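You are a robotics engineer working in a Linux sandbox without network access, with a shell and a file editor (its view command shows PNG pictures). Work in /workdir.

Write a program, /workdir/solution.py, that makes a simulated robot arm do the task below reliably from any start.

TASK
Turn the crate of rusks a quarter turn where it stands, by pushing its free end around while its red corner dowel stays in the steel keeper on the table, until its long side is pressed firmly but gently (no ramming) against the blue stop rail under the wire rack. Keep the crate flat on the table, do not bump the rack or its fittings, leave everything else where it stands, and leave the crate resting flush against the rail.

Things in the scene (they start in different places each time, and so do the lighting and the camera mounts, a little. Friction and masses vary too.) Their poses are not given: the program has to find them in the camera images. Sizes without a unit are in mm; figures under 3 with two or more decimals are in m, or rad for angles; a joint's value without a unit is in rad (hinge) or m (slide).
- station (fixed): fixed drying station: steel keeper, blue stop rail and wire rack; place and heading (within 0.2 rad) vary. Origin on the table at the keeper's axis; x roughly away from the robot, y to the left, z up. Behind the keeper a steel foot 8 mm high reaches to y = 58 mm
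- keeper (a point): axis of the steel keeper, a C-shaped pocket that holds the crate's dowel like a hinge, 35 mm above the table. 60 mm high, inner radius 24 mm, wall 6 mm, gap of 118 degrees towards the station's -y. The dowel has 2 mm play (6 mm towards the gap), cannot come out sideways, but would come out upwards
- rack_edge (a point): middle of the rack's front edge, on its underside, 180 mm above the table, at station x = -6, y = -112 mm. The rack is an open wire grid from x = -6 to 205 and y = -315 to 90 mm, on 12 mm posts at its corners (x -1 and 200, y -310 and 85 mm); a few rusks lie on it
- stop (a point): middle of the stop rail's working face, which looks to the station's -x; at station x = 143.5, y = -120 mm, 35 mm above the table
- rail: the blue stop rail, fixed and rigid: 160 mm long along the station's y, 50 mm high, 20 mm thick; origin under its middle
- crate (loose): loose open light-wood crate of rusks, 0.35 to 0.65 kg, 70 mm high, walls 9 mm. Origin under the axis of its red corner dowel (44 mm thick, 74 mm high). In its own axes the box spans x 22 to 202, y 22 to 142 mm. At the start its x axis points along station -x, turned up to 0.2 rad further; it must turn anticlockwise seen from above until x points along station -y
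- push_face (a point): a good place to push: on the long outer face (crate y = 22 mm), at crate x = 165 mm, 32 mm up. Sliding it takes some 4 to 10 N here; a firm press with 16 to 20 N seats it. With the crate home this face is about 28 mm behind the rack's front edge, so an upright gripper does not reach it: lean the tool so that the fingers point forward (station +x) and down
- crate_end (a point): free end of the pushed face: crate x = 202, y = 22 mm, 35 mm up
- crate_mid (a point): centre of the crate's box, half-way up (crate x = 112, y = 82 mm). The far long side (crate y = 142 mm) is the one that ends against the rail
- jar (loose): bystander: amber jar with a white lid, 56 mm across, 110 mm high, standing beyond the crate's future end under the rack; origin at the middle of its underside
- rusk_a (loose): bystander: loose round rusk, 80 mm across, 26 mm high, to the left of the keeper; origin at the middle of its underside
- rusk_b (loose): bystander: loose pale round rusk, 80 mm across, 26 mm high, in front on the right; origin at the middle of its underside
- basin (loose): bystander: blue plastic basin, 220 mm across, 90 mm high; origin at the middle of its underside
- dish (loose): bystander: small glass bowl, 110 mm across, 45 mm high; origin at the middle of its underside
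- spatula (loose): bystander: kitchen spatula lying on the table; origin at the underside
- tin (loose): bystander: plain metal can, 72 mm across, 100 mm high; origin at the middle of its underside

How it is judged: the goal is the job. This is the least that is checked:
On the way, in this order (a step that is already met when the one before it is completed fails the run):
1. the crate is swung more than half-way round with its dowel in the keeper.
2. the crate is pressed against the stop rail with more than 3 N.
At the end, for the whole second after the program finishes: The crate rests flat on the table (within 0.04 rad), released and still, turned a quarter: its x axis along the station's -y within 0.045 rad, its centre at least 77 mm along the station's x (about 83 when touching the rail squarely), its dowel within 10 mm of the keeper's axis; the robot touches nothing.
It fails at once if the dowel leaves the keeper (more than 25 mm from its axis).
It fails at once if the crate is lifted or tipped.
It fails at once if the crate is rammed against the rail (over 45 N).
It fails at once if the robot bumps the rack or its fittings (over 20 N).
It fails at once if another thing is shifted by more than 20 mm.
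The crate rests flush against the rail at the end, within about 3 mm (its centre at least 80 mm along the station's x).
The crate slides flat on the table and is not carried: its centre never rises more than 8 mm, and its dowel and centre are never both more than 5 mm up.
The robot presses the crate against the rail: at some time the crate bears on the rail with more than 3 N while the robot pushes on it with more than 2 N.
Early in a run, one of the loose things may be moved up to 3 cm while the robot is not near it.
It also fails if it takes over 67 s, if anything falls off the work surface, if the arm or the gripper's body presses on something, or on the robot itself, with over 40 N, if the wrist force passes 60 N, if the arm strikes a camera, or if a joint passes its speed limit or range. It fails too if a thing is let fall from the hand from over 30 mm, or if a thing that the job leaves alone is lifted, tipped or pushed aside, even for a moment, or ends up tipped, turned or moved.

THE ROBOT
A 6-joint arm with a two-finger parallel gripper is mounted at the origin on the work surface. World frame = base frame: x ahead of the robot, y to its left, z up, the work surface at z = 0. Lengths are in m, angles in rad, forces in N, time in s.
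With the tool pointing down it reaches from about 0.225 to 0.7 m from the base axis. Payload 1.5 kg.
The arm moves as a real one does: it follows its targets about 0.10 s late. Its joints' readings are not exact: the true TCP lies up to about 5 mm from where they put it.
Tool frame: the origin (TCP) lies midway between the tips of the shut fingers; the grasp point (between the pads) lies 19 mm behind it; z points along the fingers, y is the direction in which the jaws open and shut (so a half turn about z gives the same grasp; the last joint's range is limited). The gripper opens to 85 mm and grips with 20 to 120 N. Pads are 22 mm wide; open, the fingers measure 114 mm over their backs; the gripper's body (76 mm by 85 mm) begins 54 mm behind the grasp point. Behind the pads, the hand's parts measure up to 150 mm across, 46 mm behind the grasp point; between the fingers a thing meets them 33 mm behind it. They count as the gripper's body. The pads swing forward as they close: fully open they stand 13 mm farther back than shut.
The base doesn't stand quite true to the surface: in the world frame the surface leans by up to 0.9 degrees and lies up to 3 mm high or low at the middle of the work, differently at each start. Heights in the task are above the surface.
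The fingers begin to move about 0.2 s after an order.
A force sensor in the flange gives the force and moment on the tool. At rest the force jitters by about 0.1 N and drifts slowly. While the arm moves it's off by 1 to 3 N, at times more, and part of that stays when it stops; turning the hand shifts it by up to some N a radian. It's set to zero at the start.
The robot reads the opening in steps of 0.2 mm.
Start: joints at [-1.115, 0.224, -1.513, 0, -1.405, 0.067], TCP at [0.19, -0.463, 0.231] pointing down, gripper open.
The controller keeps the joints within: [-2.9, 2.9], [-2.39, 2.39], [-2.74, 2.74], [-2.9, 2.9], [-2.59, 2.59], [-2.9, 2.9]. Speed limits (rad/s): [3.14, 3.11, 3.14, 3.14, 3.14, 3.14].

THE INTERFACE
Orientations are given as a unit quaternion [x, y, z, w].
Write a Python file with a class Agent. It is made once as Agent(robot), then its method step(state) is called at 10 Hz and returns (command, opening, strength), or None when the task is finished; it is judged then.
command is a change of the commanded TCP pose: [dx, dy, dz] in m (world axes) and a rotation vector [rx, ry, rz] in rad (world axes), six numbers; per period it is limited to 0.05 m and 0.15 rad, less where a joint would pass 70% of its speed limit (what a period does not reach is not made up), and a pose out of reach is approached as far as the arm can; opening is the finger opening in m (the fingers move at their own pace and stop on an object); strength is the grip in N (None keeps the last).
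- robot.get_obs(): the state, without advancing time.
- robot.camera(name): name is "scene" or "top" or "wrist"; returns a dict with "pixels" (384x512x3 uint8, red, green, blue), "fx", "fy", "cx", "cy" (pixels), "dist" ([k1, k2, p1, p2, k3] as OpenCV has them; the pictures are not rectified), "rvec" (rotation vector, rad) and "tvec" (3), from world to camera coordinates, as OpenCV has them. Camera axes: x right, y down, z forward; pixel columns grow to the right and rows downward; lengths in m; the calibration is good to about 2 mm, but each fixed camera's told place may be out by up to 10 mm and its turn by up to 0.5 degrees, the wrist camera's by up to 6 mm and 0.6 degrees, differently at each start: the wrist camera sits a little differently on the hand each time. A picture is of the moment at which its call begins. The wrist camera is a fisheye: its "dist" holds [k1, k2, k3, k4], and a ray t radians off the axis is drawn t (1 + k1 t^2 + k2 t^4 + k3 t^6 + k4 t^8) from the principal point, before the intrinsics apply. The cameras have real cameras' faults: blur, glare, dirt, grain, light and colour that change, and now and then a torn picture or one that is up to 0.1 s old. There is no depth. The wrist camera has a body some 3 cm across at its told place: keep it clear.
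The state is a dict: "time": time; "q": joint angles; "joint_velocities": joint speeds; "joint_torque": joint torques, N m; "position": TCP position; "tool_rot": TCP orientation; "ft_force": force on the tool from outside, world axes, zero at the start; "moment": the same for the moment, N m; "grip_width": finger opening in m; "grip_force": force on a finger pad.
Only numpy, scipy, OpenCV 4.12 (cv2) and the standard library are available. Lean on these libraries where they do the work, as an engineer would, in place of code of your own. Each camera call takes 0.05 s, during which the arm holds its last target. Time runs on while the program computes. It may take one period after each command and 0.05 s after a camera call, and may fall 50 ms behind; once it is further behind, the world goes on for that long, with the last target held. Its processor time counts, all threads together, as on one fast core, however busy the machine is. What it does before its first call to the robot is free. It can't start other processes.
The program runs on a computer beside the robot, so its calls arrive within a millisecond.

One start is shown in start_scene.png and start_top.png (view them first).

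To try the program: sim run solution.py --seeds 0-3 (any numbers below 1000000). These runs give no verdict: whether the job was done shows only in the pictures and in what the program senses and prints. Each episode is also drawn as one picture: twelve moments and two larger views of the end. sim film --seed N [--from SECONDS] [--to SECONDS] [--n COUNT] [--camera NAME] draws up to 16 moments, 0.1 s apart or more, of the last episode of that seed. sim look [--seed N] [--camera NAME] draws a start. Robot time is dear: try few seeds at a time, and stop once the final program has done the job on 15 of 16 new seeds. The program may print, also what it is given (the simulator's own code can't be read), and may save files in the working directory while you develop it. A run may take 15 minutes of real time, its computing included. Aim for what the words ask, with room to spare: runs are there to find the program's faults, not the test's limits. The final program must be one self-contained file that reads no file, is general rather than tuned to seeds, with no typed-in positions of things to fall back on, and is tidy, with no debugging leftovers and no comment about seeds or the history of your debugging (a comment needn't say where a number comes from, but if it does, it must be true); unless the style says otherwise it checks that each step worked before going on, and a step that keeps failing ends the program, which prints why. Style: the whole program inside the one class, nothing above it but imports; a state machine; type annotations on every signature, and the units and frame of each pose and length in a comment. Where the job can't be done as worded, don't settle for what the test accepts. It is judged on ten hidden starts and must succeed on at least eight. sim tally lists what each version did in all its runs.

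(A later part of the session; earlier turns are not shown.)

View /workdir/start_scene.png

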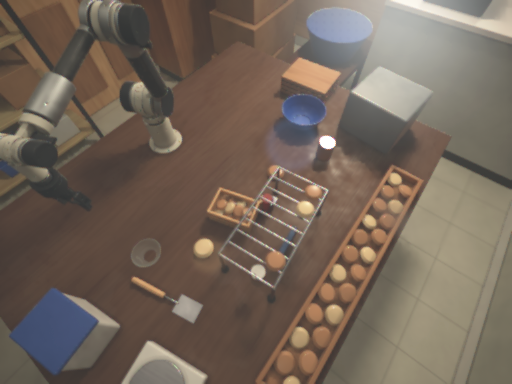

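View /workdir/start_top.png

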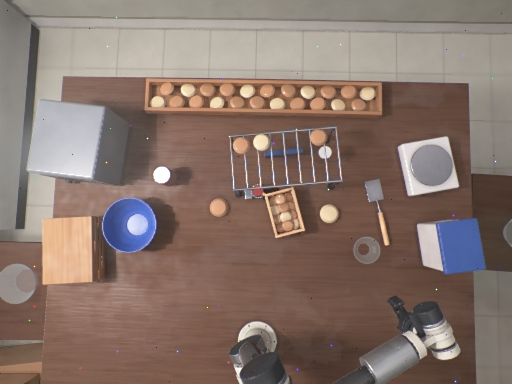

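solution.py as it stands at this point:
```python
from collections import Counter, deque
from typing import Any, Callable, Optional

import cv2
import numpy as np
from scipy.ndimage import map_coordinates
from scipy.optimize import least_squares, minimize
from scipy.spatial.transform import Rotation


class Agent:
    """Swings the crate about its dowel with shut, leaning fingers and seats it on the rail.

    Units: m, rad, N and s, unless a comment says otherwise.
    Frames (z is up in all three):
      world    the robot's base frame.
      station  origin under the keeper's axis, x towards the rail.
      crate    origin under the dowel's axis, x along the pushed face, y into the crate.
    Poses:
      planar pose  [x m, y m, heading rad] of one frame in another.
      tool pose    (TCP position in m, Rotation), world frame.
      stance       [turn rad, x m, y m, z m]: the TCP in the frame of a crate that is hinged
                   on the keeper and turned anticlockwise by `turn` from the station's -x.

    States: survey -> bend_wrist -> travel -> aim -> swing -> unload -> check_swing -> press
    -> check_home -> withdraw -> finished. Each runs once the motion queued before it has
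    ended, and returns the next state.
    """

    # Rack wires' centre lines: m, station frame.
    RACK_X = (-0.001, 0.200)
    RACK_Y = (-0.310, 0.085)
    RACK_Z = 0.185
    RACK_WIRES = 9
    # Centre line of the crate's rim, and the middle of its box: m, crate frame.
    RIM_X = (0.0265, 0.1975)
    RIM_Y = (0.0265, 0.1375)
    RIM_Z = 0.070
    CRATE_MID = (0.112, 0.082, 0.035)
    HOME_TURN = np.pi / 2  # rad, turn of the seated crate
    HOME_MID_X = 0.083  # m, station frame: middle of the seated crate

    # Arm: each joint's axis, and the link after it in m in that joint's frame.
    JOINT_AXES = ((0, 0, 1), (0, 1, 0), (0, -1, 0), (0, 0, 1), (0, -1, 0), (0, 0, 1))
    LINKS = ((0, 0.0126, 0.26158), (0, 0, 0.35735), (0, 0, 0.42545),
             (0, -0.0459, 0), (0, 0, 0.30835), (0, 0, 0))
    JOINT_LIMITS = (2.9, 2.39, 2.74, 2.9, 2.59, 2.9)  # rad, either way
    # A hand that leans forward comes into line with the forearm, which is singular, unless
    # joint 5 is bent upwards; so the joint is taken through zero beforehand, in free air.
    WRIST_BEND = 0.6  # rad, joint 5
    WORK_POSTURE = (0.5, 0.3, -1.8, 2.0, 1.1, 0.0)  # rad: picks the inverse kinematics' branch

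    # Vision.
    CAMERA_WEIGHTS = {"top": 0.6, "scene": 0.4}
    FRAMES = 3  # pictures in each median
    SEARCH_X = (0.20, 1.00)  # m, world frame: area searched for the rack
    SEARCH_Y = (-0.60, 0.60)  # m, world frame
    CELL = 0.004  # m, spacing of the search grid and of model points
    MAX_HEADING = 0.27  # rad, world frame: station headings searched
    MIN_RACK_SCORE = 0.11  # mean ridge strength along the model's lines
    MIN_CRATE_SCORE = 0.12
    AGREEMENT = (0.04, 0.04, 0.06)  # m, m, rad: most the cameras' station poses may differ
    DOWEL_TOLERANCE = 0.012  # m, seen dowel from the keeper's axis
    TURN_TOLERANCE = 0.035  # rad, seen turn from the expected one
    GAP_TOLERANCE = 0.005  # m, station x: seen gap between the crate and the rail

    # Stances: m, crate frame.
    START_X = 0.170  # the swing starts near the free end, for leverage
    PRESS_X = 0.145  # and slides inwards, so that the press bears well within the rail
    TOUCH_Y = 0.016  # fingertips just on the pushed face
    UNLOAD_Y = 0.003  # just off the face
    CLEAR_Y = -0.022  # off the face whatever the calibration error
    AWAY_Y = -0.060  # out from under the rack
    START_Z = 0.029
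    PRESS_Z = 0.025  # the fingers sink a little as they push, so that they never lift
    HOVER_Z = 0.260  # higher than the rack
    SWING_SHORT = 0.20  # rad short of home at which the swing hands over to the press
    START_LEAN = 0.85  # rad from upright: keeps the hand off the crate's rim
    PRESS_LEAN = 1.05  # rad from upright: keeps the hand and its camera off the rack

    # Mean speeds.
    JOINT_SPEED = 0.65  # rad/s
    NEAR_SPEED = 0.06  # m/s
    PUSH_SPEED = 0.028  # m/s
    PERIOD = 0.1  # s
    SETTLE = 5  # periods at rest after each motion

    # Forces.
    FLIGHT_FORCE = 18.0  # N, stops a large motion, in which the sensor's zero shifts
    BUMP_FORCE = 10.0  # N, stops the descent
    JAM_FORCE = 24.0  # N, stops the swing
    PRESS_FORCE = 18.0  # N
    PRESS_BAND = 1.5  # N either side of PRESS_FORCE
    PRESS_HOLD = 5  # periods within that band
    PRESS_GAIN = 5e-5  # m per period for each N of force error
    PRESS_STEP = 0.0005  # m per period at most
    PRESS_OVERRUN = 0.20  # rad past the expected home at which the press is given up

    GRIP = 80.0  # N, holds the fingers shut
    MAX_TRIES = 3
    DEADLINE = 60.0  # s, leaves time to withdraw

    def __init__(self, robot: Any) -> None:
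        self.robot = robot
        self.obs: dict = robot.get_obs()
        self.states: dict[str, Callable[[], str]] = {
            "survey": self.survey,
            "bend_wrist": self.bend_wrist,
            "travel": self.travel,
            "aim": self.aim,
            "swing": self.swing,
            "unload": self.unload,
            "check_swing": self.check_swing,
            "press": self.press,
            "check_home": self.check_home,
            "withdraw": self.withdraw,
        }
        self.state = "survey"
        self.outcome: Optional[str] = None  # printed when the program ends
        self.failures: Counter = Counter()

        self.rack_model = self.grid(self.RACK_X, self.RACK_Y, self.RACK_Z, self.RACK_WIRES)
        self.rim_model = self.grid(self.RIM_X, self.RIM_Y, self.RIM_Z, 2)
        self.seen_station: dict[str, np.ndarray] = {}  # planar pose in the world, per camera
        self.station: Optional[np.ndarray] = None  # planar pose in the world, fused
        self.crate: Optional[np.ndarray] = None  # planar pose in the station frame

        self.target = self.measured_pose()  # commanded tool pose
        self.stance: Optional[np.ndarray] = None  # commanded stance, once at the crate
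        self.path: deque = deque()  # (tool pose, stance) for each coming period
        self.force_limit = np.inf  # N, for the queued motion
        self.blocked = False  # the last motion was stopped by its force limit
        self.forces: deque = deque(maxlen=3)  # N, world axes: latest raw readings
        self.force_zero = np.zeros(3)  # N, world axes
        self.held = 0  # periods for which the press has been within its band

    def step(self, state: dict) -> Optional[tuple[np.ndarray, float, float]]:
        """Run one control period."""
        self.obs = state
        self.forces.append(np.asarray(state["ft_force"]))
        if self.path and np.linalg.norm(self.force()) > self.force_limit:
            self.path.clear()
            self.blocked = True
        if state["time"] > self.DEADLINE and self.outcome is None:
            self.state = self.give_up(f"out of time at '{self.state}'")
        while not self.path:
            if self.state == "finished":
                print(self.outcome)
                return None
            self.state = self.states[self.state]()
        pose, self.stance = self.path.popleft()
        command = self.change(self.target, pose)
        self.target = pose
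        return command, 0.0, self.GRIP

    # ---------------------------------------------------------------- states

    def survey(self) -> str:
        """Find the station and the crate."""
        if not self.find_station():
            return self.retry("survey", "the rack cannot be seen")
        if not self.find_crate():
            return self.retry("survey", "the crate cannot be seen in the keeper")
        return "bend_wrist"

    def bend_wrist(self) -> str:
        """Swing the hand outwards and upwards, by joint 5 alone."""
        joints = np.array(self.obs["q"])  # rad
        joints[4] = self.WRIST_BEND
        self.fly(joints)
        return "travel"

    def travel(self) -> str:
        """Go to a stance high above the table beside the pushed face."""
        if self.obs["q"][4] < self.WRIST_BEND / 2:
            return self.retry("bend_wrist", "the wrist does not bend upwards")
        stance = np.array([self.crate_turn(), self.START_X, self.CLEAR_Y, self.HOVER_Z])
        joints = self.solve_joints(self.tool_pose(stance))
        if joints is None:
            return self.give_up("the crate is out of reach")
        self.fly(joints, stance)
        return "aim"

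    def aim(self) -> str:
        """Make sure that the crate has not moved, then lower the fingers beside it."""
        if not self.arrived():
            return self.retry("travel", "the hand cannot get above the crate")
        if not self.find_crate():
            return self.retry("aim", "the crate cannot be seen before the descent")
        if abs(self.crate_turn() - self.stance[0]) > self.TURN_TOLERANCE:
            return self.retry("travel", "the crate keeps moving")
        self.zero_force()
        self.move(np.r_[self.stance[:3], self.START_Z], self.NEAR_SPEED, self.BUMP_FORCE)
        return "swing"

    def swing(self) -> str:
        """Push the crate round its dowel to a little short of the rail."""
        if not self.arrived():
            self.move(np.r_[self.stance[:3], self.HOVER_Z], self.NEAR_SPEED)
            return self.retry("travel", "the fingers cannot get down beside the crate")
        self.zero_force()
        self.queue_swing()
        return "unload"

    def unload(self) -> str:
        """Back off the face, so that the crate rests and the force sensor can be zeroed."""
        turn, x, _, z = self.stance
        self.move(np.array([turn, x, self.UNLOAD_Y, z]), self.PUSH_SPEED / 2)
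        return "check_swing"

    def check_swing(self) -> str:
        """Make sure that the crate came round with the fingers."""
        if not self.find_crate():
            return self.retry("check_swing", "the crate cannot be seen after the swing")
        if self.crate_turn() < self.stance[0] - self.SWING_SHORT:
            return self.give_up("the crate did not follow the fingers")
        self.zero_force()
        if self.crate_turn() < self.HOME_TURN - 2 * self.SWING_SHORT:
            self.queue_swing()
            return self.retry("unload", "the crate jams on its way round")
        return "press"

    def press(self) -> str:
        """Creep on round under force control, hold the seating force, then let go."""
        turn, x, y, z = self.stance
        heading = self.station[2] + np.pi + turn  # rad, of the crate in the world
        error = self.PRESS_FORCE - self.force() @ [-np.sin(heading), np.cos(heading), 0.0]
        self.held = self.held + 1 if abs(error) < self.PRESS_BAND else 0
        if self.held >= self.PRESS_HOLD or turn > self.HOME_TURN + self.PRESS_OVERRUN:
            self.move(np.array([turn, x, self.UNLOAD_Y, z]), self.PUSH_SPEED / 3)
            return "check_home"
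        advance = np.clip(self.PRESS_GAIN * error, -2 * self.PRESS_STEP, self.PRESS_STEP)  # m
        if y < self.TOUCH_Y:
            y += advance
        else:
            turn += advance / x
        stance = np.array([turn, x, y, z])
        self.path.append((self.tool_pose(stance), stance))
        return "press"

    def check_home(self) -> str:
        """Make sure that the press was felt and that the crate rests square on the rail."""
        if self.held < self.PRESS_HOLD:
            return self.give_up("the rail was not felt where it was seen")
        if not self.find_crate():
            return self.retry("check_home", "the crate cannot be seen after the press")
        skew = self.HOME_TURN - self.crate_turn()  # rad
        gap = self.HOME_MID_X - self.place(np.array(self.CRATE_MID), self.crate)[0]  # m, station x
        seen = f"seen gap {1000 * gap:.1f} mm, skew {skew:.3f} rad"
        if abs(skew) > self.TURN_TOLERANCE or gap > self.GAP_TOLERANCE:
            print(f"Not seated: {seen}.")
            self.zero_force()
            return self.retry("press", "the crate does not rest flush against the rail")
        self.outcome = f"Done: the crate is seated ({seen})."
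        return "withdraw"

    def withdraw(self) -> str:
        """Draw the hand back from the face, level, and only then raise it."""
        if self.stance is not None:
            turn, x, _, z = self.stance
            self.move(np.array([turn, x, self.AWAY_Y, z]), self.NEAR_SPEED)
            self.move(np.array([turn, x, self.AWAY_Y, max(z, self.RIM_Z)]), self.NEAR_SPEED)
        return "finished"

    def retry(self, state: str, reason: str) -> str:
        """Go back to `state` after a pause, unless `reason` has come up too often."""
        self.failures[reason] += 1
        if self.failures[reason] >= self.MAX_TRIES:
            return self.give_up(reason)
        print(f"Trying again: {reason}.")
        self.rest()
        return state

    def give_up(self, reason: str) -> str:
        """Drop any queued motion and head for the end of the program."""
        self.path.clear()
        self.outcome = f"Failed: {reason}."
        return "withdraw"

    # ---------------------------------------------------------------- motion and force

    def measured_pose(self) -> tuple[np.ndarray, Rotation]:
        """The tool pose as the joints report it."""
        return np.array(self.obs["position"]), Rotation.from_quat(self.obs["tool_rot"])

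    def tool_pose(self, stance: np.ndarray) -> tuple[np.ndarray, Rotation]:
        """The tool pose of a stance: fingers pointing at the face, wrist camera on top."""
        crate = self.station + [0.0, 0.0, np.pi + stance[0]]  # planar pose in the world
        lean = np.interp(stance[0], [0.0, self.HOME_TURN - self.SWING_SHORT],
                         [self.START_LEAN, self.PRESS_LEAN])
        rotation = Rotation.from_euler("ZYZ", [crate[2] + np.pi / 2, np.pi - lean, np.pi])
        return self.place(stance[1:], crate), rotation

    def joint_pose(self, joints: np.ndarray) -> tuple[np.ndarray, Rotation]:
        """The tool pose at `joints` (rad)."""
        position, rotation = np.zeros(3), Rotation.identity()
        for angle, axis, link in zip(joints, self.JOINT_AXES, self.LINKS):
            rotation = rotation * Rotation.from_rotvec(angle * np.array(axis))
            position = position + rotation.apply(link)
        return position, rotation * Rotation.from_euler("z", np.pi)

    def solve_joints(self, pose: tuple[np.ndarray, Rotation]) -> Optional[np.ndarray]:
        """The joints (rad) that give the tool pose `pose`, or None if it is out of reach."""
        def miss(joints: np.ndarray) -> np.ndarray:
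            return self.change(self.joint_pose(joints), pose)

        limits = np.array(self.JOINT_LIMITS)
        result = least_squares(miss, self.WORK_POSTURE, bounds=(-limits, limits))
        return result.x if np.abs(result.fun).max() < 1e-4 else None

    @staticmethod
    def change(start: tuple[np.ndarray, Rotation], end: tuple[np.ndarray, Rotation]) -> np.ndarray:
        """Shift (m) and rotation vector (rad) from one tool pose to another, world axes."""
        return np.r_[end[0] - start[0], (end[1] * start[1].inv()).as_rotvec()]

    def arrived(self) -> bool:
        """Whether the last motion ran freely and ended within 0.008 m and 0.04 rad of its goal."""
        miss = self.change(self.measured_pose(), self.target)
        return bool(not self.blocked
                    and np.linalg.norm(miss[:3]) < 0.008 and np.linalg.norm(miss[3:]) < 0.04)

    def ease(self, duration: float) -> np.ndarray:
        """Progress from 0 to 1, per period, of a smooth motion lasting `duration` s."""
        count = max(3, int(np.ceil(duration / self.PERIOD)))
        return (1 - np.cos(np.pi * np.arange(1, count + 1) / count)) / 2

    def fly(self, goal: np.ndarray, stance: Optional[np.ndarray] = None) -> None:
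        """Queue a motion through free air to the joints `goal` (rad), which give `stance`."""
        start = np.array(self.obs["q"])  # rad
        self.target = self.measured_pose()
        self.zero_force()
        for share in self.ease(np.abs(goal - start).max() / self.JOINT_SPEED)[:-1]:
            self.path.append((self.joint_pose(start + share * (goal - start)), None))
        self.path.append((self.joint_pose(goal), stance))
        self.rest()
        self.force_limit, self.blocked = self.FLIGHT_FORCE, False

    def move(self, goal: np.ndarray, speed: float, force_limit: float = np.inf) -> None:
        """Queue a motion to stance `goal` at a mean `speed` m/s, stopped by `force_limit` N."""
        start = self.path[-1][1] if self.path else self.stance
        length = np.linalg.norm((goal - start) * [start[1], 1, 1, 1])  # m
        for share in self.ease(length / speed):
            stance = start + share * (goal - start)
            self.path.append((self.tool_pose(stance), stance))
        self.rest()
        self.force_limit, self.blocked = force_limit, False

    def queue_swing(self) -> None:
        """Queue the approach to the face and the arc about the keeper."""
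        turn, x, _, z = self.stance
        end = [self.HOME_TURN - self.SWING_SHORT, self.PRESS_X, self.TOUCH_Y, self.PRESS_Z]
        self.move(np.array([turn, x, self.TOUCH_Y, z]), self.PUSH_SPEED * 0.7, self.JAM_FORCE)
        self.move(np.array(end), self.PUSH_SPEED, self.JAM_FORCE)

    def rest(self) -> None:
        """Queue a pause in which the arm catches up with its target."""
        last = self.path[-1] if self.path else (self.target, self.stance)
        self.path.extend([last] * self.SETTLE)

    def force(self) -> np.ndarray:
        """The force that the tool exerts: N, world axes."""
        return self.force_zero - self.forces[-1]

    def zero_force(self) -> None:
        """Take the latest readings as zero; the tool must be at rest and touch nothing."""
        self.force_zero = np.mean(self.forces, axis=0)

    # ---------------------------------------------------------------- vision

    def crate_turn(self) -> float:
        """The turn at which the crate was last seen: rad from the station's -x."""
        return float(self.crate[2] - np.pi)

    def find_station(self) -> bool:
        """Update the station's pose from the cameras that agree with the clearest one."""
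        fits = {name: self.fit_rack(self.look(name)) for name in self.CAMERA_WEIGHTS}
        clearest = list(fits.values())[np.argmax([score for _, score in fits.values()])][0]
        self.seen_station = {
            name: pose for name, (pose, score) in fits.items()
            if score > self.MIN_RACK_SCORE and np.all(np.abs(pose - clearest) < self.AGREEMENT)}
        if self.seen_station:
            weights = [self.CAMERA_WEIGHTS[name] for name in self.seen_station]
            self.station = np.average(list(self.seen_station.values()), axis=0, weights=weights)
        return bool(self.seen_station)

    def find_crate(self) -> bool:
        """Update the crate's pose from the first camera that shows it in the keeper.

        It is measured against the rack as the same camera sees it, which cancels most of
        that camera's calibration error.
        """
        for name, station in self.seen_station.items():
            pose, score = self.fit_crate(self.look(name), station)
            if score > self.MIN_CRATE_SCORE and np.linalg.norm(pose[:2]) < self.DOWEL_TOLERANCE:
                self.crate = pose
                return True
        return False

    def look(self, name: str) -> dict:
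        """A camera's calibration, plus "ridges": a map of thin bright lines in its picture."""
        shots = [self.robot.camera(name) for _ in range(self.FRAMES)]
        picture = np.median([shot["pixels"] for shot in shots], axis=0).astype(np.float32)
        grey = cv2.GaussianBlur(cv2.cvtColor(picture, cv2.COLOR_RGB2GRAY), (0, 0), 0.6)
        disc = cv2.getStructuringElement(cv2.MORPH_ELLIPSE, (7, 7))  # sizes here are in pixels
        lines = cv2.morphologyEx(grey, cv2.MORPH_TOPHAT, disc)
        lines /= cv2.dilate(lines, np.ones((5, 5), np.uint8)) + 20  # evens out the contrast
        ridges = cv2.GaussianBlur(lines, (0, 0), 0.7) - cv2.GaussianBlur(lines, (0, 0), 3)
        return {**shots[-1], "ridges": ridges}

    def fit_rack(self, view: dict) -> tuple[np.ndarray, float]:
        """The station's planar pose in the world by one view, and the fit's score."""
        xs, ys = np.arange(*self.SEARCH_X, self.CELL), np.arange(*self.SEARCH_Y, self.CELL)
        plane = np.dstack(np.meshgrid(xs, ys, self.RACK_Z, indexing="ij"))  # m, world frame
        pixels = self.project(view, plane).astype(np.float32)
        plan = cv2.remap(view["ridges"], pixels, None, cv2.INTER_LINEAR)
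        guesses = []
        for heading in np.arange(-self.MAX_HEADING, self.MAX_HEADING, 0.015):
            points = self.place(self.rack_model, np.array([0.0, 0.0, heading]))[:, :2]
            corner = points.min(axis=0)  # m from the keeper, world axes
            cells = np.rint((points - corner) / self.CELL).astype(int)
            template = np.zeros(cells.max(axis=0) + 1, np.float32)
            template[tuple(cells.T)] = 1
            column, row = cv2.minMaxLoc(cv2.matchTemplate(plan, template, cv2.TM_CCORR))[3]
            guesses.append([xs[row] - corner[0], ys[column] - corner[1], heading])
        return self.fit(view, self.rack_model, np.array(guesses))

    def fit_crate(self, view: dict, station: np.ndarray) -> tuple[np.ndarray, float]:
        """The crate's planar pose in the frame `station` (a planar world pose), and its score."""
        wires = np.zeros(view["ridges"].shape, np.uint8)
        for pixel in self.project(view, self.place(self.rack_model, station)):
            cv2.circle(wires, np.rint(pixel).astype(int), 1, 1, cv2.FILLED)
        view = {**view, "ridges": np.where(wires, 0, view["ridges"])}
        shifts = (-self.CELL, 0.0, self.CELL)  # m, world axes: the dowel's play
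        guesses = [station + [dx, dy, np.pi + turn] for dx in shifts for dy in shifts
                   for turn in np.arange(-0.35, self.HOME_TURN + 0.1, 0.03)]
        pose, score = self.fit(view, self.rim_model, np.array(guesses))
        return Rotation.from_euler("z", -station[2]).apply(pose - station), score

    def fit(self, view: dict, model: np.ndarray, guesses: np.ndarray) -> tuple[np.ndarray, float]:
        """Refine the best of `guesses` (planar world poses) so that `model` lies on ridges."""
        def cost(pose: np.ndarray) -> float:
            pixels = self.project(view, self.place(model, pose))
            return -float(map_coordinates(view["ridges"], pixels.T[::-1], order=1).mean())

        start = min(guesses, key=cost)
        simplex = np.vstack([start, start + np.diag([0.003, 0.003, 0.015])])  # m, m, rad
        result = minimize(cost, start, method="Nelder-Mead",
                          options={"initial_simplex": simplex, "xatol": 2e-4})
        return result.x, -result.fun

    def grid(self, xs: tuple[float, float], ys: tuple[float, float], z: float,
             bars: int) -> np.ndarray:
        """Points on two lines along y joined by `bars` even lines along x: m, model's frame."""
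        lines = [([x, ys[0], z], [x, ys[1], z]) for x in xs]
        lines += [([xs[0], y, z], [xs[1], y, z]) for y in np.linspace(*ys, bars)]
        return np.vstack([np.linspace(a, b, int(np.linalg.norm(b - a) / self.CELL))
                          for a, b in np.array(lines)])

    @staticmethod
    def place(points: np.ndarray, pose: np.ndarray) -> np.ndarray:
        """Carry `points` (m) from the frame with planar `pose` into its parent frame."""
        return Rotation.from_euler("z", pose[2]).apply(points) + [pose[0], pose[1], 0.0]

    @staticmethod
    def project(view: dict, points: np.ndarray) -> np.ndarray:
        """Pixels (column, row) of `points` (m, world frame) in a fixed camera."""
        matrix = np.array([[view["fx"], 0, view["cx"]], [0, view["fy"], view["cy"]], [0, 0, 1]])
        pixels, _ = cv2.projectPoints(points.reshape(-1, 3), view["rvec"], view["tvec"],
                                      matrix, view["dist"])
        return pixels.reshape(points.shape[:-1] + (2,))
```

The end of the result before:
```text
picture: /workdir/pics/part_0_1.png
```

```bash
cd /workdir; sim run dev/logged.py --seeds 2-4; cat > dev/sum.py <<'E'
import pickle,glob,sys,numpy as np,cv2
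sys.path.insert(0,'.')
from solution import Agent
np.set_printoptions(suppress=True,linewidth=200)
from scipy.spatial.transform import Rotation as R
T=[]
for fn in sorted(glob.glob('data/r_*')):
    L,V,S,SS=pickle.load(open(fn,'rb'));print(fn)
    for n in ['travel','aim','swing','unload','press','check_home','finished']:
        X=[l for l in L if l[0]==n]
        if not X: continue
        F=np.array([R.from_euler('z',-(S[2]+np.pi+l[2][0]) if l[2] is not None else 0).apply(l[4]) for l in X]);Q=np.array([l[1]['q'] for l in X]);z=[l[1]['position'][2] for l in X]
        print('  ',n,F.min(0).round(1),F.max(0).round(1),'q4',Q[:,3].max().round(2),'q5',Q[:,4].min().round(2),'z',np.round([min(z),max(z)],3))
    class Rb:
        def get_obs(s):return L[0][1]
    a=Agent(Rb())
    print('  ',[(s,n,round(a.fit_crate(v,SS[n])[1],2)) for s,n,v in V])
    v=V[-1][2];c=a.project(v,a.place(np.array([[.07,-.11,.07]]),SS['top']))[0].astype(int)
    T.append(cv2.resize(v['pixels'][c[1]-45:c[1]+45,c[0]-55:c[0]+55,::-1],None,fx=4,fy=4,interpolation=cv2.INTER_CUBIC))
cv2.imwrite('pics/e.png',np.hstack(T))
E
python3 dev/sum.py
```

View /workdir/pics/e.png

View /workdir/pics/part_0_1.png

```text
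seed 2: ran (43.16 s, 0.06 s of it while the program computed)
  peaks (forces smoothed over 0.04 s; joint_speed as a share of its limit): {'wrist_N': 27.49, 'joint_speed': 0.32}
  printed:
    /workdir/data/r_1799215937284.pkl
    0.0 survey True [ 0.602  0.041 -0.166] [-0.0023  0.0017  0.0423] None
    8.4 aim True [ 0.602  0.041 -0.166] [-0.0023  0.0019  0.0432] [ 0.042  0.17  -0.022  0.26 ]
    25.7 check_swing True [ 0.602  0.041 -0.166] [-4.0000e-04  1.6000e-03  1.3683e+00] [1.371 0.145 0.003 0.025]
    38.8 check_home True [ 0.602  0.041 -0.166] [-4.0000e-04 -4.0000e-04  1.5762e+00] [1.576 0.145 0.003 0.025]
    Done: the crate is seated (seen gap 0.8 mm, skew -0.005 rad).
seed 3: ran (42.55 s, 0.05 s of it while the program computed)
  peaks (forces smoothed over 0.04 s; joint_speed as a share of its limit): {'wrist_N': 21.37, 'joint_speed': 0.32}
  printed:
    /workdir/data/r_1799215937284.pkl
    0.0 survey True [0.588 0.027 0.036] [-0.0003  0.0003  0.0554] None
    8.3 aim True [0.588 0.027 0.036] [-0.0002  0.0002  0.055 ] [ 0.055  0.17  -0.022  0.26 ]
    25.4 check_swing True [0.588 0.027 0.036] [2.6000e-03 6.0000e-04 1.3487e+00] [1.371 0.145 0.003 0.025]
    38.2 check_home True [0.588 0.027 0.036] [0.002  0.     1.5748] [1.608 0.145 0.003 0.025]
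    Done: the crate is seated (seen gap -1.4 mm, skew -0.004 rad).
seed 4: ran (44.15 s, 0.05 s of it while the program computed)
  peaks (forces smoothed over 0.04 s; joint_speed as a share of its limit): {'wrist_N': 28.44, 'joint_speed': 0.32}
  printed:
    /workdir/data/r_1799215937285.pkl
    0.0 survey True [ 0.627  0.072 -0.171] [-0.     -0.0007  0.058 ] None
    8.4 aim True [ 0.627  0.072 -0.171] [-0.     -0.0007  0.0581] [ 0.058  0.17  -0.022  0.26 ]
    25.6 check_swing True [ 0.627  0.072 -0.171] [1.3000e-03 6.0000e-04 1.2936e+00] [1.371 0.145 0.003 0.025]
    39.8 check_home True [ 0.627  0.072 -0.171] [-8.0000e-04 -5.0000e-04  1.5736e+00] [1.646 0.145 0.003 0.025]
    Done: the crate is seated (seen gap 1.5 mm, skew -0.003 rad).
seed 2 drawn, picture: /workdir/pics/film_11_2.png
seed 3 drawn, picture: /workdir/pics/film_11_3.png
seed 4 drawn, picture: /workdir/pics/film_11_4.png
3 run
data/r_1799188756162.pkl
   travel [-1.1 -7.3 -4.1] [4.3 0.  1.7] q4 0.0 q5 -1.4 z [0.231 0.669]
   aim [-2.3 -5.1 -4.4] [2.8 4.7 1.6] q4 2.34 q5 0.6 z [0.259 0.678]
   swing [-1.  -0.6 -1.2] [1.1 1.2 0.9] q4 2.35 q5 1.31 z [0.028 0.259]
   unload [-1.5 -0.5 -0.5] [1.1 3.1 2.5] q4 2.31 q5 0.6 z [0.023 0.03 ]
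   press [ -1.5  -0.2 -11.4] [ 5.6 19.7  0.9] q4 0.13 q5 0.62 z [0.024 0.027]
   check_home [ -0.5  -0.  -10.6] [ 6.4 18.9  0.4] q4 -0.44 q5 0.65 z [0.023 0.024]
   finished [-0.6 -0.7 -1.1] [1.2 1.4 1.6] q4 -0.44 q5 0.65 z [0.024 0.07 ]
   [('survey', 'top', np.float64(0.33)), ('survey', 'scene', np.float64(0.27)), ('survey', 'top', np.float64(0.33)), ('aim', 'top', np.float64(0.33)), ('check_swing', 'top', np.float64(0.22)), ('check_home', 'top', np.float64(0.22))]
data/r_1799215937284.pkl
   travel [-1.  -2.7 -2.1] [2.5 1.4 1.7] q4 0.0 q5 -1.4 z [0.231 0.669]
   aim [-3.1 -2.2 -2.8] [3.3 3.3 2. ] q4 2.45 q5 0.6 z [0.259 0.682]
   swing [-1.  -1.  -1.1] [0.6 0.9 0.8] q4 2.49 q5 1.5 z [0.028 0.259]
   unload [-1.7  0.  -1.6] [1.5 3.3 1.7] q4 2.48 q5 0.69 z [0.024 0.029]
   press [ -1.5  -0.1 -13.6] [ 8.3 25.   0.9] q4 0.62 q5 0.66 z [0.023 0.027]
   check_home [ -0.6  -0.1 -12.7] [ 6.1 17.9  0. ] q4 0.1 q5 0.66 z [0.022 0.024]
   finished [-0.7 -0.9 -1.6] [1.3 1.1 0.5] q4 0.14 q5 0.61 z [0.024 0.07 ]
   [('survey', 'top', np.float64(0.37)), ('survey', 'scene', np.float64(0.3)), ('survey', 'top', np.float64(0.37)), ('aim', 'top', np.float64(0.37)), ('check_swing', 'top', np.float64(0.23)), ('check_home', 'top', np.float64(0.23))]
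data/r_1799215937285.pkl
   travel [-1.9 -2.8 -0.8] [1.4 0.1 2.7] q4 0.0 q5 -1.4 z [0.231 0.669]
   aim [-2.4 -2.9 -3.1] [1.7 2.  1.4] q4 2.45 q5 0.6 z [0.26  0.685]
   swing [-2.1 -1.4 -1.7] [0.5 0.5 0.4] q4 2.49 q5 1.56 z [0.029 0.26 ]
   unload [-3.7 -0.8 -1.1] [0.6 2.2 1.5] q4 2.49 q5 0.67 z [0.025 0.03 ]
   press [ -2.   -0.2 -14.3] [ 7.2 24.2  1.1] q4 0.76 q5 0.61 z [0.024 0.028]
   check_home [ -2.2  -1.6 -11.7] [ 0.1 18.3  0.6] q4 0.07 q5 0.61 z [0.023 0.025]
   finished [-1.2 -1.4 -0.7] [1.  0.2 0.7] q4 0.1 q5 0.58 z [0.025 0.071]
   [('survey', 'top', np.float64(0.36)), ('survey', 'scene', np.float64(0.28)), ('survey', 'top', np.float64(0.36)), ('aim', 'top', np.float64(0.36)), ('check_swing', 'top', np.float64(0.21)), ('check_home', 'top', np.float64(0.23))]
```

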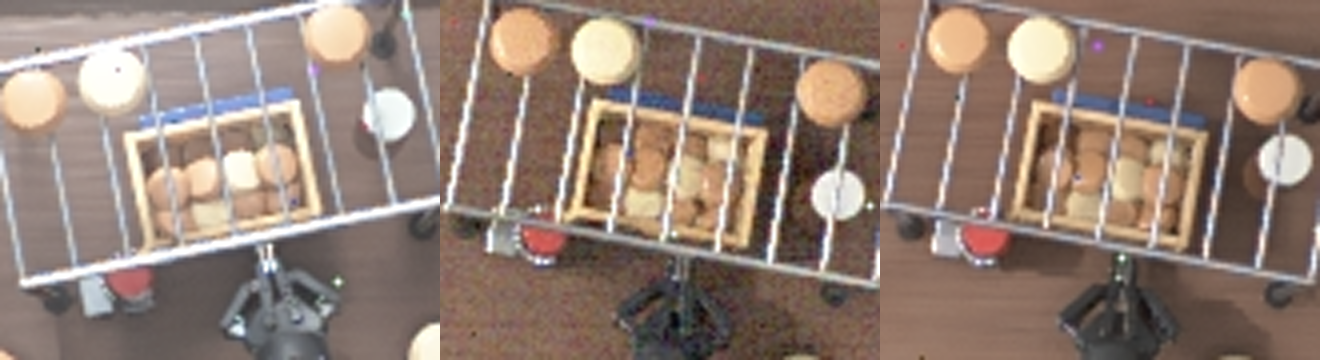

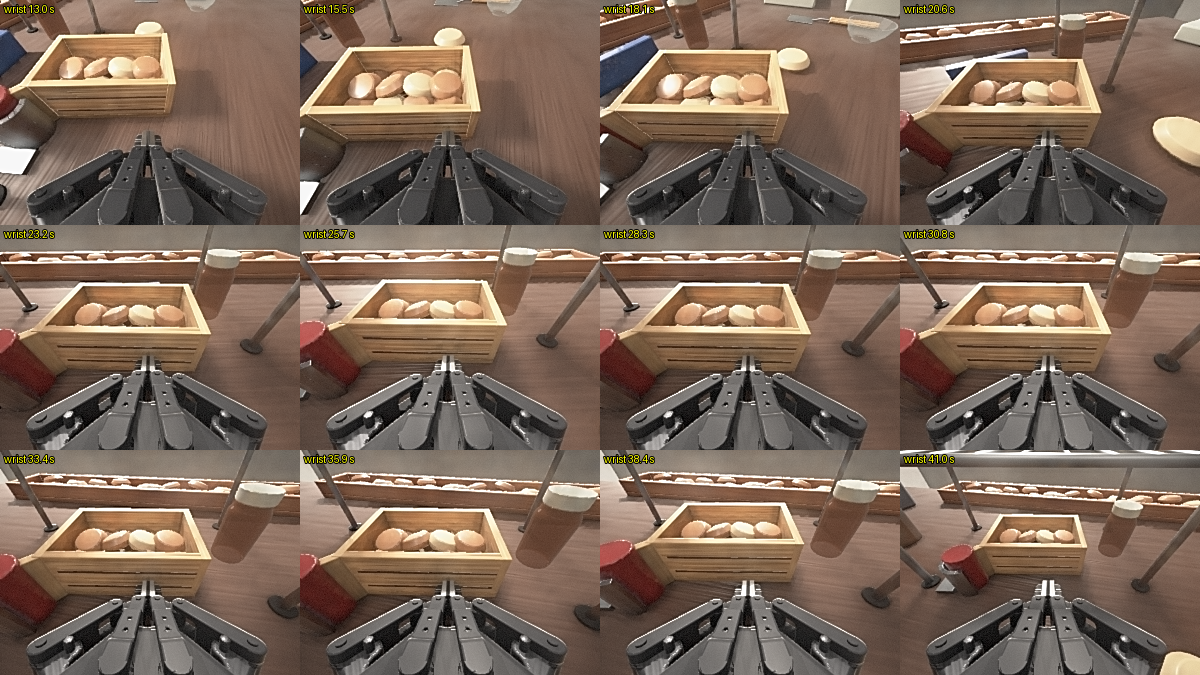

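```bash
cd /workdir; cat > dev/ed2.py <<'E'
s=open('solution.py').read()
def rp(a,b):
    global s
    assert s.count(a)==1,a
    s=s.replace(a,b)
rp("    UNLOAD_Y = 0.003  # just off the face\n","    BACK_OFF = 0.013  # along -y, to let go of the face\n")
rp("""    PRESS_STEP = 0.0005  # m per period at most
    PRESS_OVERRUN = 0.20  # rad past the expected home at which the press is given up
""","""    CLOSING_STEP = 0.0006  # m per period at most, on the way to the rail
    CREEP_STEP = 0.0002  # m per period at most, within CREEP_RANGE
    CREEP_RANGE = 0.006  # m along the fingers' arc, before the expected contact
    PRESS_OVERRUN = 0.015  # m along that arc, past it: the press is given up
""")
rp("""        self.held = 0  #""","""        self.contact_turn = self.HOME_TURN  # rad, stance turn at which the rail is expected
        self.held = 0  #""")
rp("""        turn, x, _, z = self.stance
        self.move(np.array([turn, x, self.UNLOAD_Y, z]), self.PUSH_SPEED / 2)
""","        self.let_go()\n")
rp("""on its way round")
""","""on its way round")
        self.contact_turn = self.stance[0] + self.HOME_TURN - self.crate_turn()
""")
rp("""        if self.held >= self.PRESS_HOLD or turn > self.HOME_TURN + self.PRESS_OVERRUN:
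            self.move(np.array([turn, x, self.UNLOAD_Y, z]), self.PUSH_SPEED / 3)
""","""        to_go = (self.contact_turn - turn) * x + self.TOUCH_Y - y  # m along the fingers' arc
        if self.held >= self.PRESS_HOLD or to_go < -self.PRESS_OVERRUN:
            self.let_go()
""")
rp("""        advance = np.clip(self.PRESS_GAIN * error, -2 * self.PRESS_STEP, self.PRESS_STEP)  # m
""","""        most = self.CLOSING_STEP if to_go > self.CREEP_RANGE else self.CREEP_STEP
        advance = np.clip(self.PRESS_GAIN * error, -self.CLOSING_STEP, most)  # m, crate y
""")
rp("""    def rest(self)""",'''    def let_go(self) -> None:
        """Queue a short, slow motion straight back from the pushed face."""
        self.move(self.stance - [0.0, 0.0, self.BACK_OFF, 0.0], self.PUSH_SPEED / 2)

    def rest(self)''')
open('solution.py','w').write(s)
E
python3 dev/ed2.py && sim run solution.py --seeds 100-103
```

```text
seed 100: ran (41.96 s, 0.06 s of it while the program computed)
  peaks (forces smoothed over 0.04 s; joint_speed as a share of its limit): {'wrist_N': 23.29, 'joint_speed': 0.32}
  printed:
    Done: the crate is seated (seen gap 2.5 mm, skew 0.006 rad).
seed 101: ran (42.56 s, 0.06 s of it while the program computed)
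  peaks (forces smoothed over 0.04 s; joint_speed as a share of its limit): {'wrist_N': 21.5, 'joint_speed': 0.32}
  printed:
    Done: the crate is seated (seen gap -1.0 mm, skew 0.003 rad).
seed 102: ran (41.75 s, 0.05 s of it while the program computed)
  peaks (forces smoothed over 0.04 s; joint_speed as a share of its limit): {'wrist_N': 23.05, 'joint_speed': 0.32}
  printed:
    Done: the crate is seated (seen gap 0.8 mm, skew 0.009 rad).
seed 103: ran (41.55 s, 0.05 s of it while the program computed)
  peaks (forces smoothed over 0.04 s; joint_speed as a share of its limit): {'wrist_N': 20.98, 'joint_speed': 0.32}
  printed:
    Done: the crate is seated (seen gap -1.4 mm, skew 0.002 rad).
seed 100 drawn, picture: /workdir/pics/film_15_100.png
seed 101 drawn, picture: /workdir/pics/film_15_101.png
seed 102 drawn, picture: /workdir/pics/film_15_102.png
seed 103 drawn, picture: /workdir/pics/film_15_103.png
4 run
```

```bash
cd /workdir; for r in 104-107 108-111 112-115; do sim run solution.py --seeds $r > dev/out.txt; grep -v drawn dev/out.txt; [ $(grep -c "Done:" dev/out.txt) = 4 ] || break; done; sim tally
python3 - <<'E'
import cv2,glob,numpy as np
T=[]
for s in range(100,116):
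    f=glob.glob(f'pics/film_*_{s}.png')
    if not f: T.append(np.zeros_like(T[0]));continue
    im=cv2.imread(f[0]);t=np.hstack([cv2.resize(im[760:1000,30:450],(260,200)),cv2.resize(im[790:970,790:1000],(240,200),interpolation=cv2.INTER_CUBIC)])
    b=np.hstack([cv2.resize(im[y+50:y+205,x+50:x+230],(250,215),interpolation=cv2.INTER_CUBIC) for x,y in[(0,0),(900,450)]])
    t=np.vstack([t,b]);cv2.putText(t,str(s),(4,18),0,.6,(0,255,255),2);T.append(t)
cv2.imwrite('pics/ends.png',np.vstack([np.hstack(T[i:i+4]) for i in range(0,16,4)]))
E
```

View /workdir/pics/ends.png

```text
seed 104: ran (42.76 s, 0.06 s of it while the program computed)
  peaks (forces smoothed over 0.04 s; joint_speed as a share of its limit): {'wrist_N': 22.89, 'joint_speed': 0.32}
  printed:
    Done: the crate is seated (seen gap 2.0 mm, skew 0.002 rad).
seed 105: ran (41.56 s, 0.06 s of it while the program computed)
  peaks (forces smoothed over 0.04 s; joint_speed as a share of its limit): {'wrist_N': 23.13, 'joint_speed': 0.32}
  printed:
    Done: the crate is seated (seen gap 0.5 mm, skew -0.005 rad).
seed 106: ran (42.95 s, 0.05 s of it while the program computed)
  peaks (forces smoothed over 0.04 s; joint_speed as a share of its limit): {'wrist_N': 20.16, 'joint_speed': 0.32}
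  printed:
    Done: the crate is seated (seen gap -1.1 mm, skew 0.006 rad).
seed 107: ran (42.05 s, 0.05 s of it while the program computed)
  peaks (forces smoothed over 0.04 s; joint_speed as a share of its limit): {'wrist_N': 19.58, 'joint_speed': 0.32}
  printed:
    Done: the crate is seated (seen gap 2.4 mm, skew 0.002 rad).
4 run
seed 108: ran (42.06 s, 0.06 s of it while the program computed)
  peaks (forces smoothed over 0.04 s; joint_speed as a share of its limit): {'wrist_N': 20.59, 'joint_speed': 0.32}
  printed:
    Done: the crate is seated (seen gap 0.0 mm, skew -0.007 rad).
seed 109: ran (43.25 s, 0.05 s of it while the program computed)
  peaks (forces smoothed over 0.04 s; joint_speed as a share of its limit): {'wrist_N': 23.79, 'joint_speed': 0.32}
  printed:
    Done: the crate is seated (seen gap 0.0 mm, skew -0.002 rad).
seed 110: ran (43.95 s, 0.05 s of it while the program computed)
  peaks (forces smoothed over 0.04 s; joint_speed as a share of its limit): {'wrist_N': 19.75, 'joint_speed': 0.32}
  printed:
    Done: the crate is seated (seen gap -0.2 mm, skew -0.012 rad).
seed 111: ran (42.36 s, 0.06 s of it while the program computed)
  peaks (forces smoothed over 0.04 s; joint_speed as a share of its limit): {'wrist_N': 20.11, 'joint_speed': 0.32}
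  printed:
    Done: the crate is seated (seen gap 0.8 mm, skew -0.001 rad).
4 run
seed 112: ran (41.55 s, 0.05 s of it while the program computed)
  peaks (forces smoothed over 0.04 s; joint_speed as a share of its limit): {'wrist_N': 21.47, 'joint_speed': 0.32}
  printed:
    Done: the crate is seated (seen gap -0.2 mm, skew 0.001 rad).
seed 113: ran (41.76 s, 0.06 s of it while the program computed)
  peaks (forces smoothed over 0.04 s; joint_speed as a share of its limit): {'wrist_N': 20.36, 'joint_speed': 0.32}
  printed:
    Done: the crate is seated (seen gap 0.0 mm, skew -0.006 rad).
seed 114: ran (43.06 s, 0.06 s of it while the program computed)
  peaks (forces smoothed over 0.04 s; joint_speed as a share of its limit): {'wrist_N': 20.28, 'joint_speed': 0.32}
  printed:
    Done: the crate is seated (seen gap -0.0 mm, skew -0.006 rad).
seed 115: ran (42.76 s, 0.06 s of it while the program computed)
  peaks (forces smoothed over 0.04 s; joint_speed as a share of its limit): {'wrist_N': 21.08, 'joint_speed': 0.32}
  printed:
    Done: the crate is seated (seen gap 0.8 mm, skew -0.007 rad).
4 run
version 1, dev/probe.py: 6 runs, on seeds 0-5; peak wrist force 0 N, highest fall 0 mm, largest shift of a thing to be left alone 0 mm
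version 2, dev/probe2.py: 1 runs, on seeds 1; peak wrist force 1 N, highest fall 0 mm, largest shift of a thing to be left alone 0 mm
version 3, dev/logged.py: 4 runs, on seeds 1-4; peak wrist force 28 N, highest fall 0 mm, largest shift of a thing to be left alone 0 mm
version 4, solution.py as it stands: 16 runs, on seeds 100-115; peak wrist force 24 N, highest fall 0 mm, largest shift of a thing to be left alone 0 mm
```

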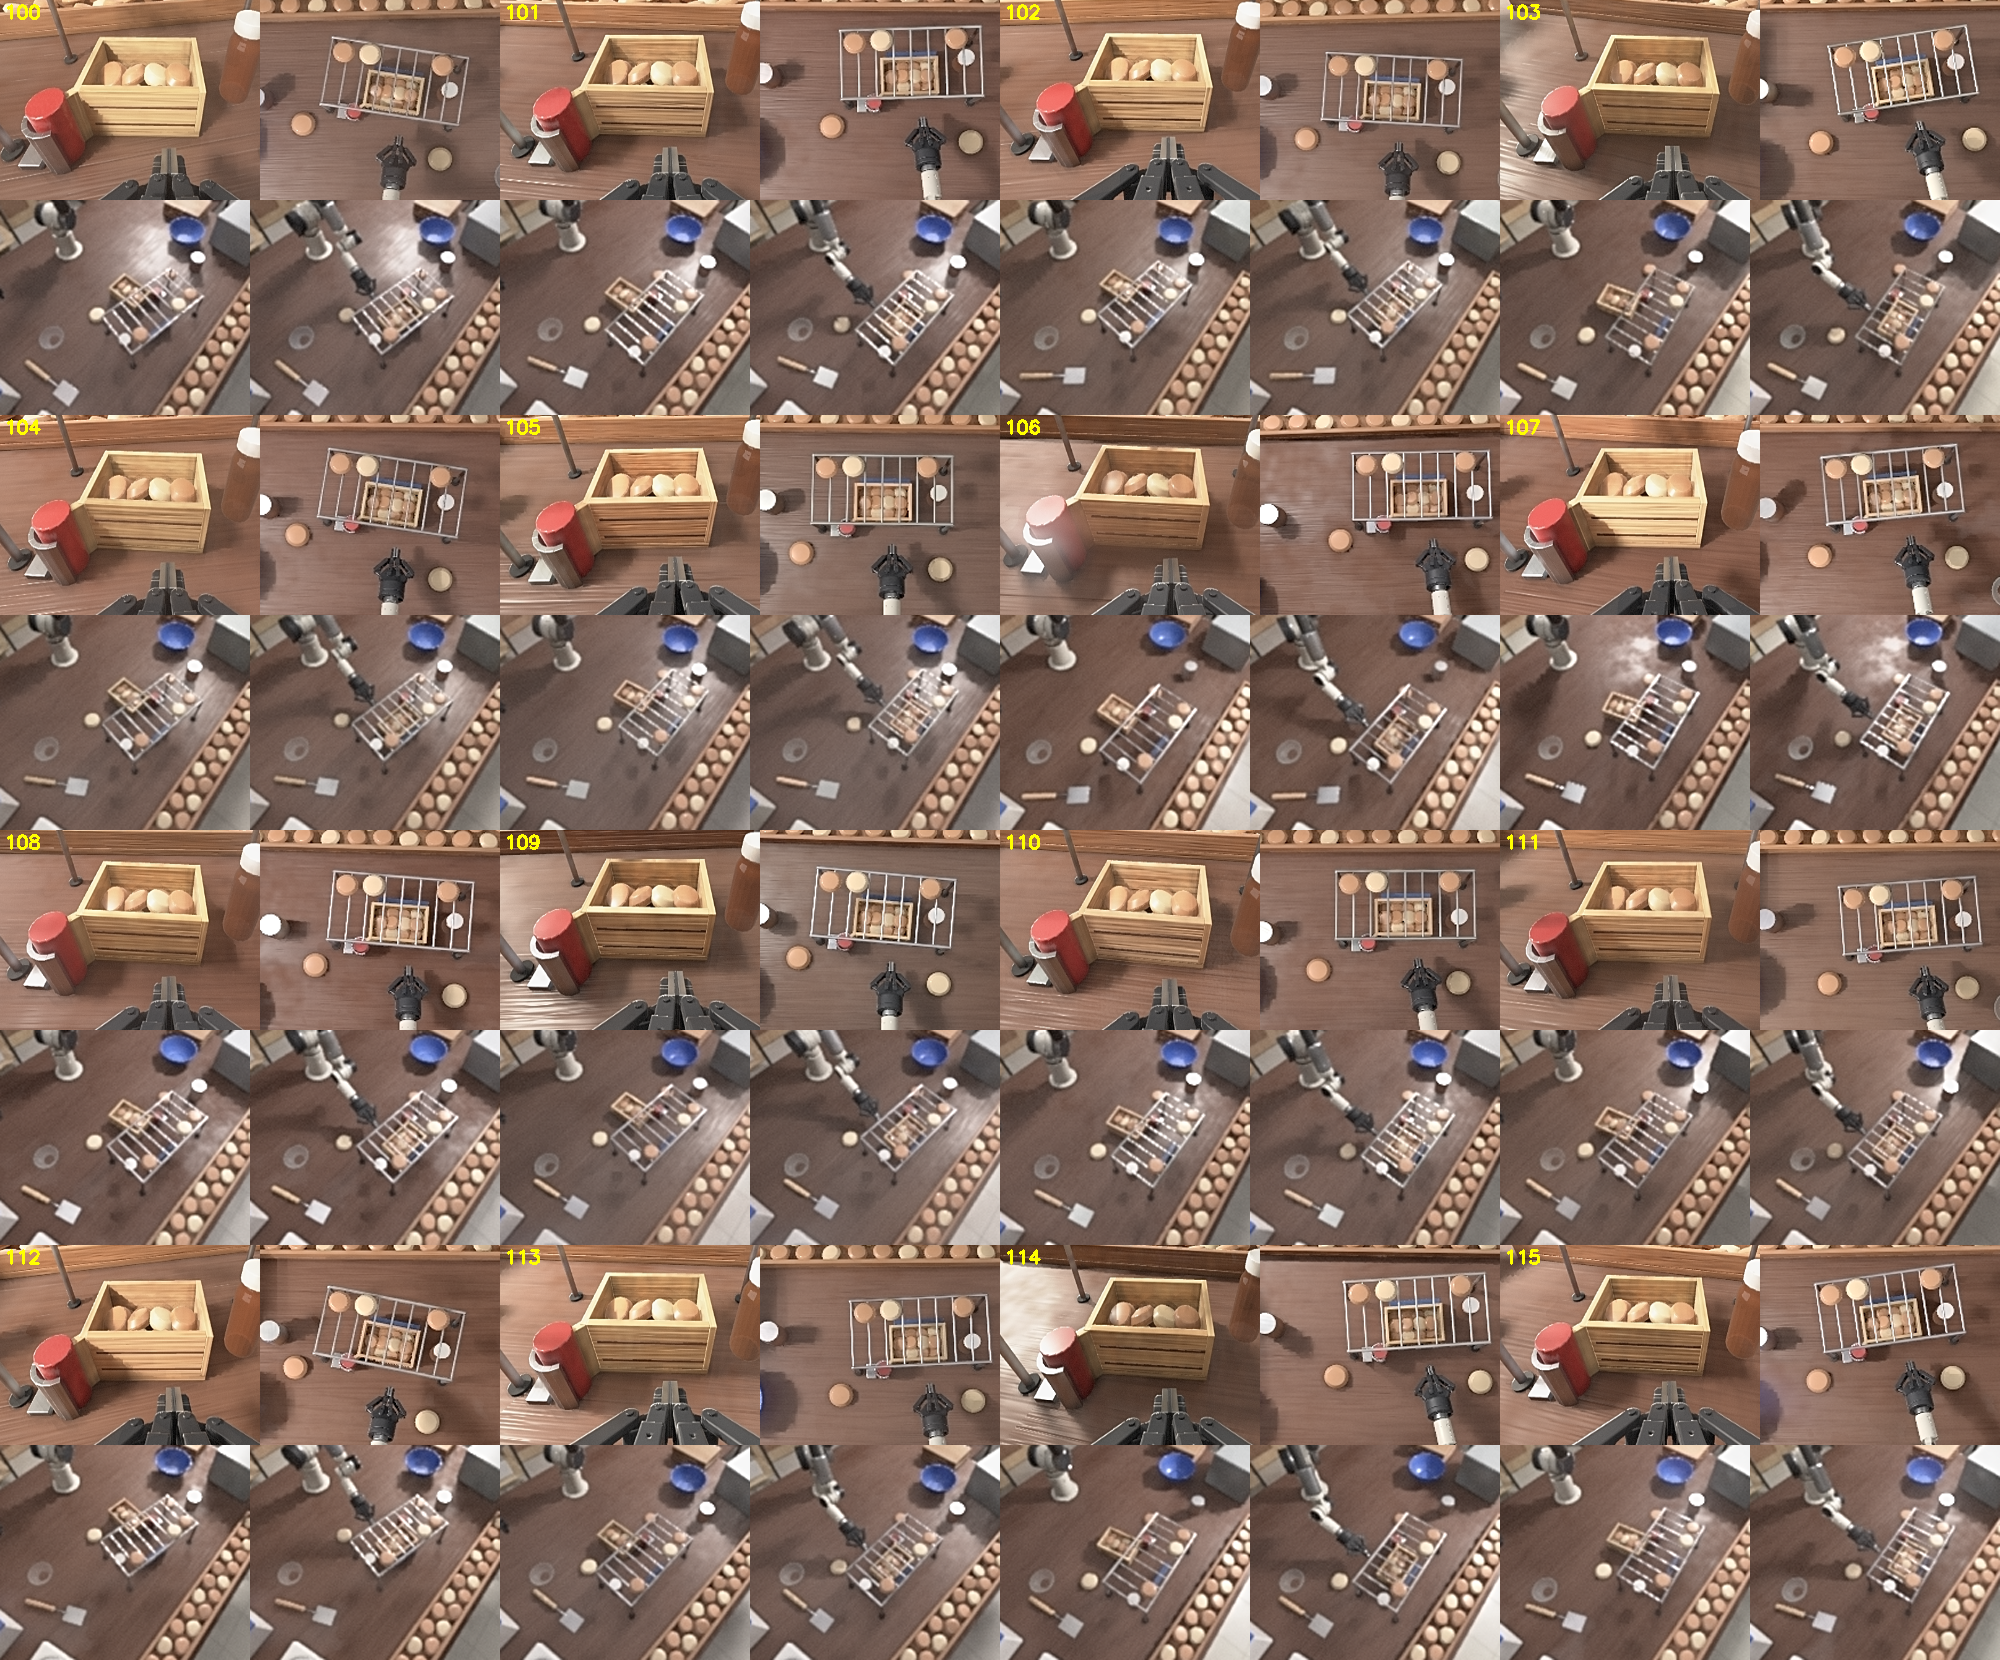

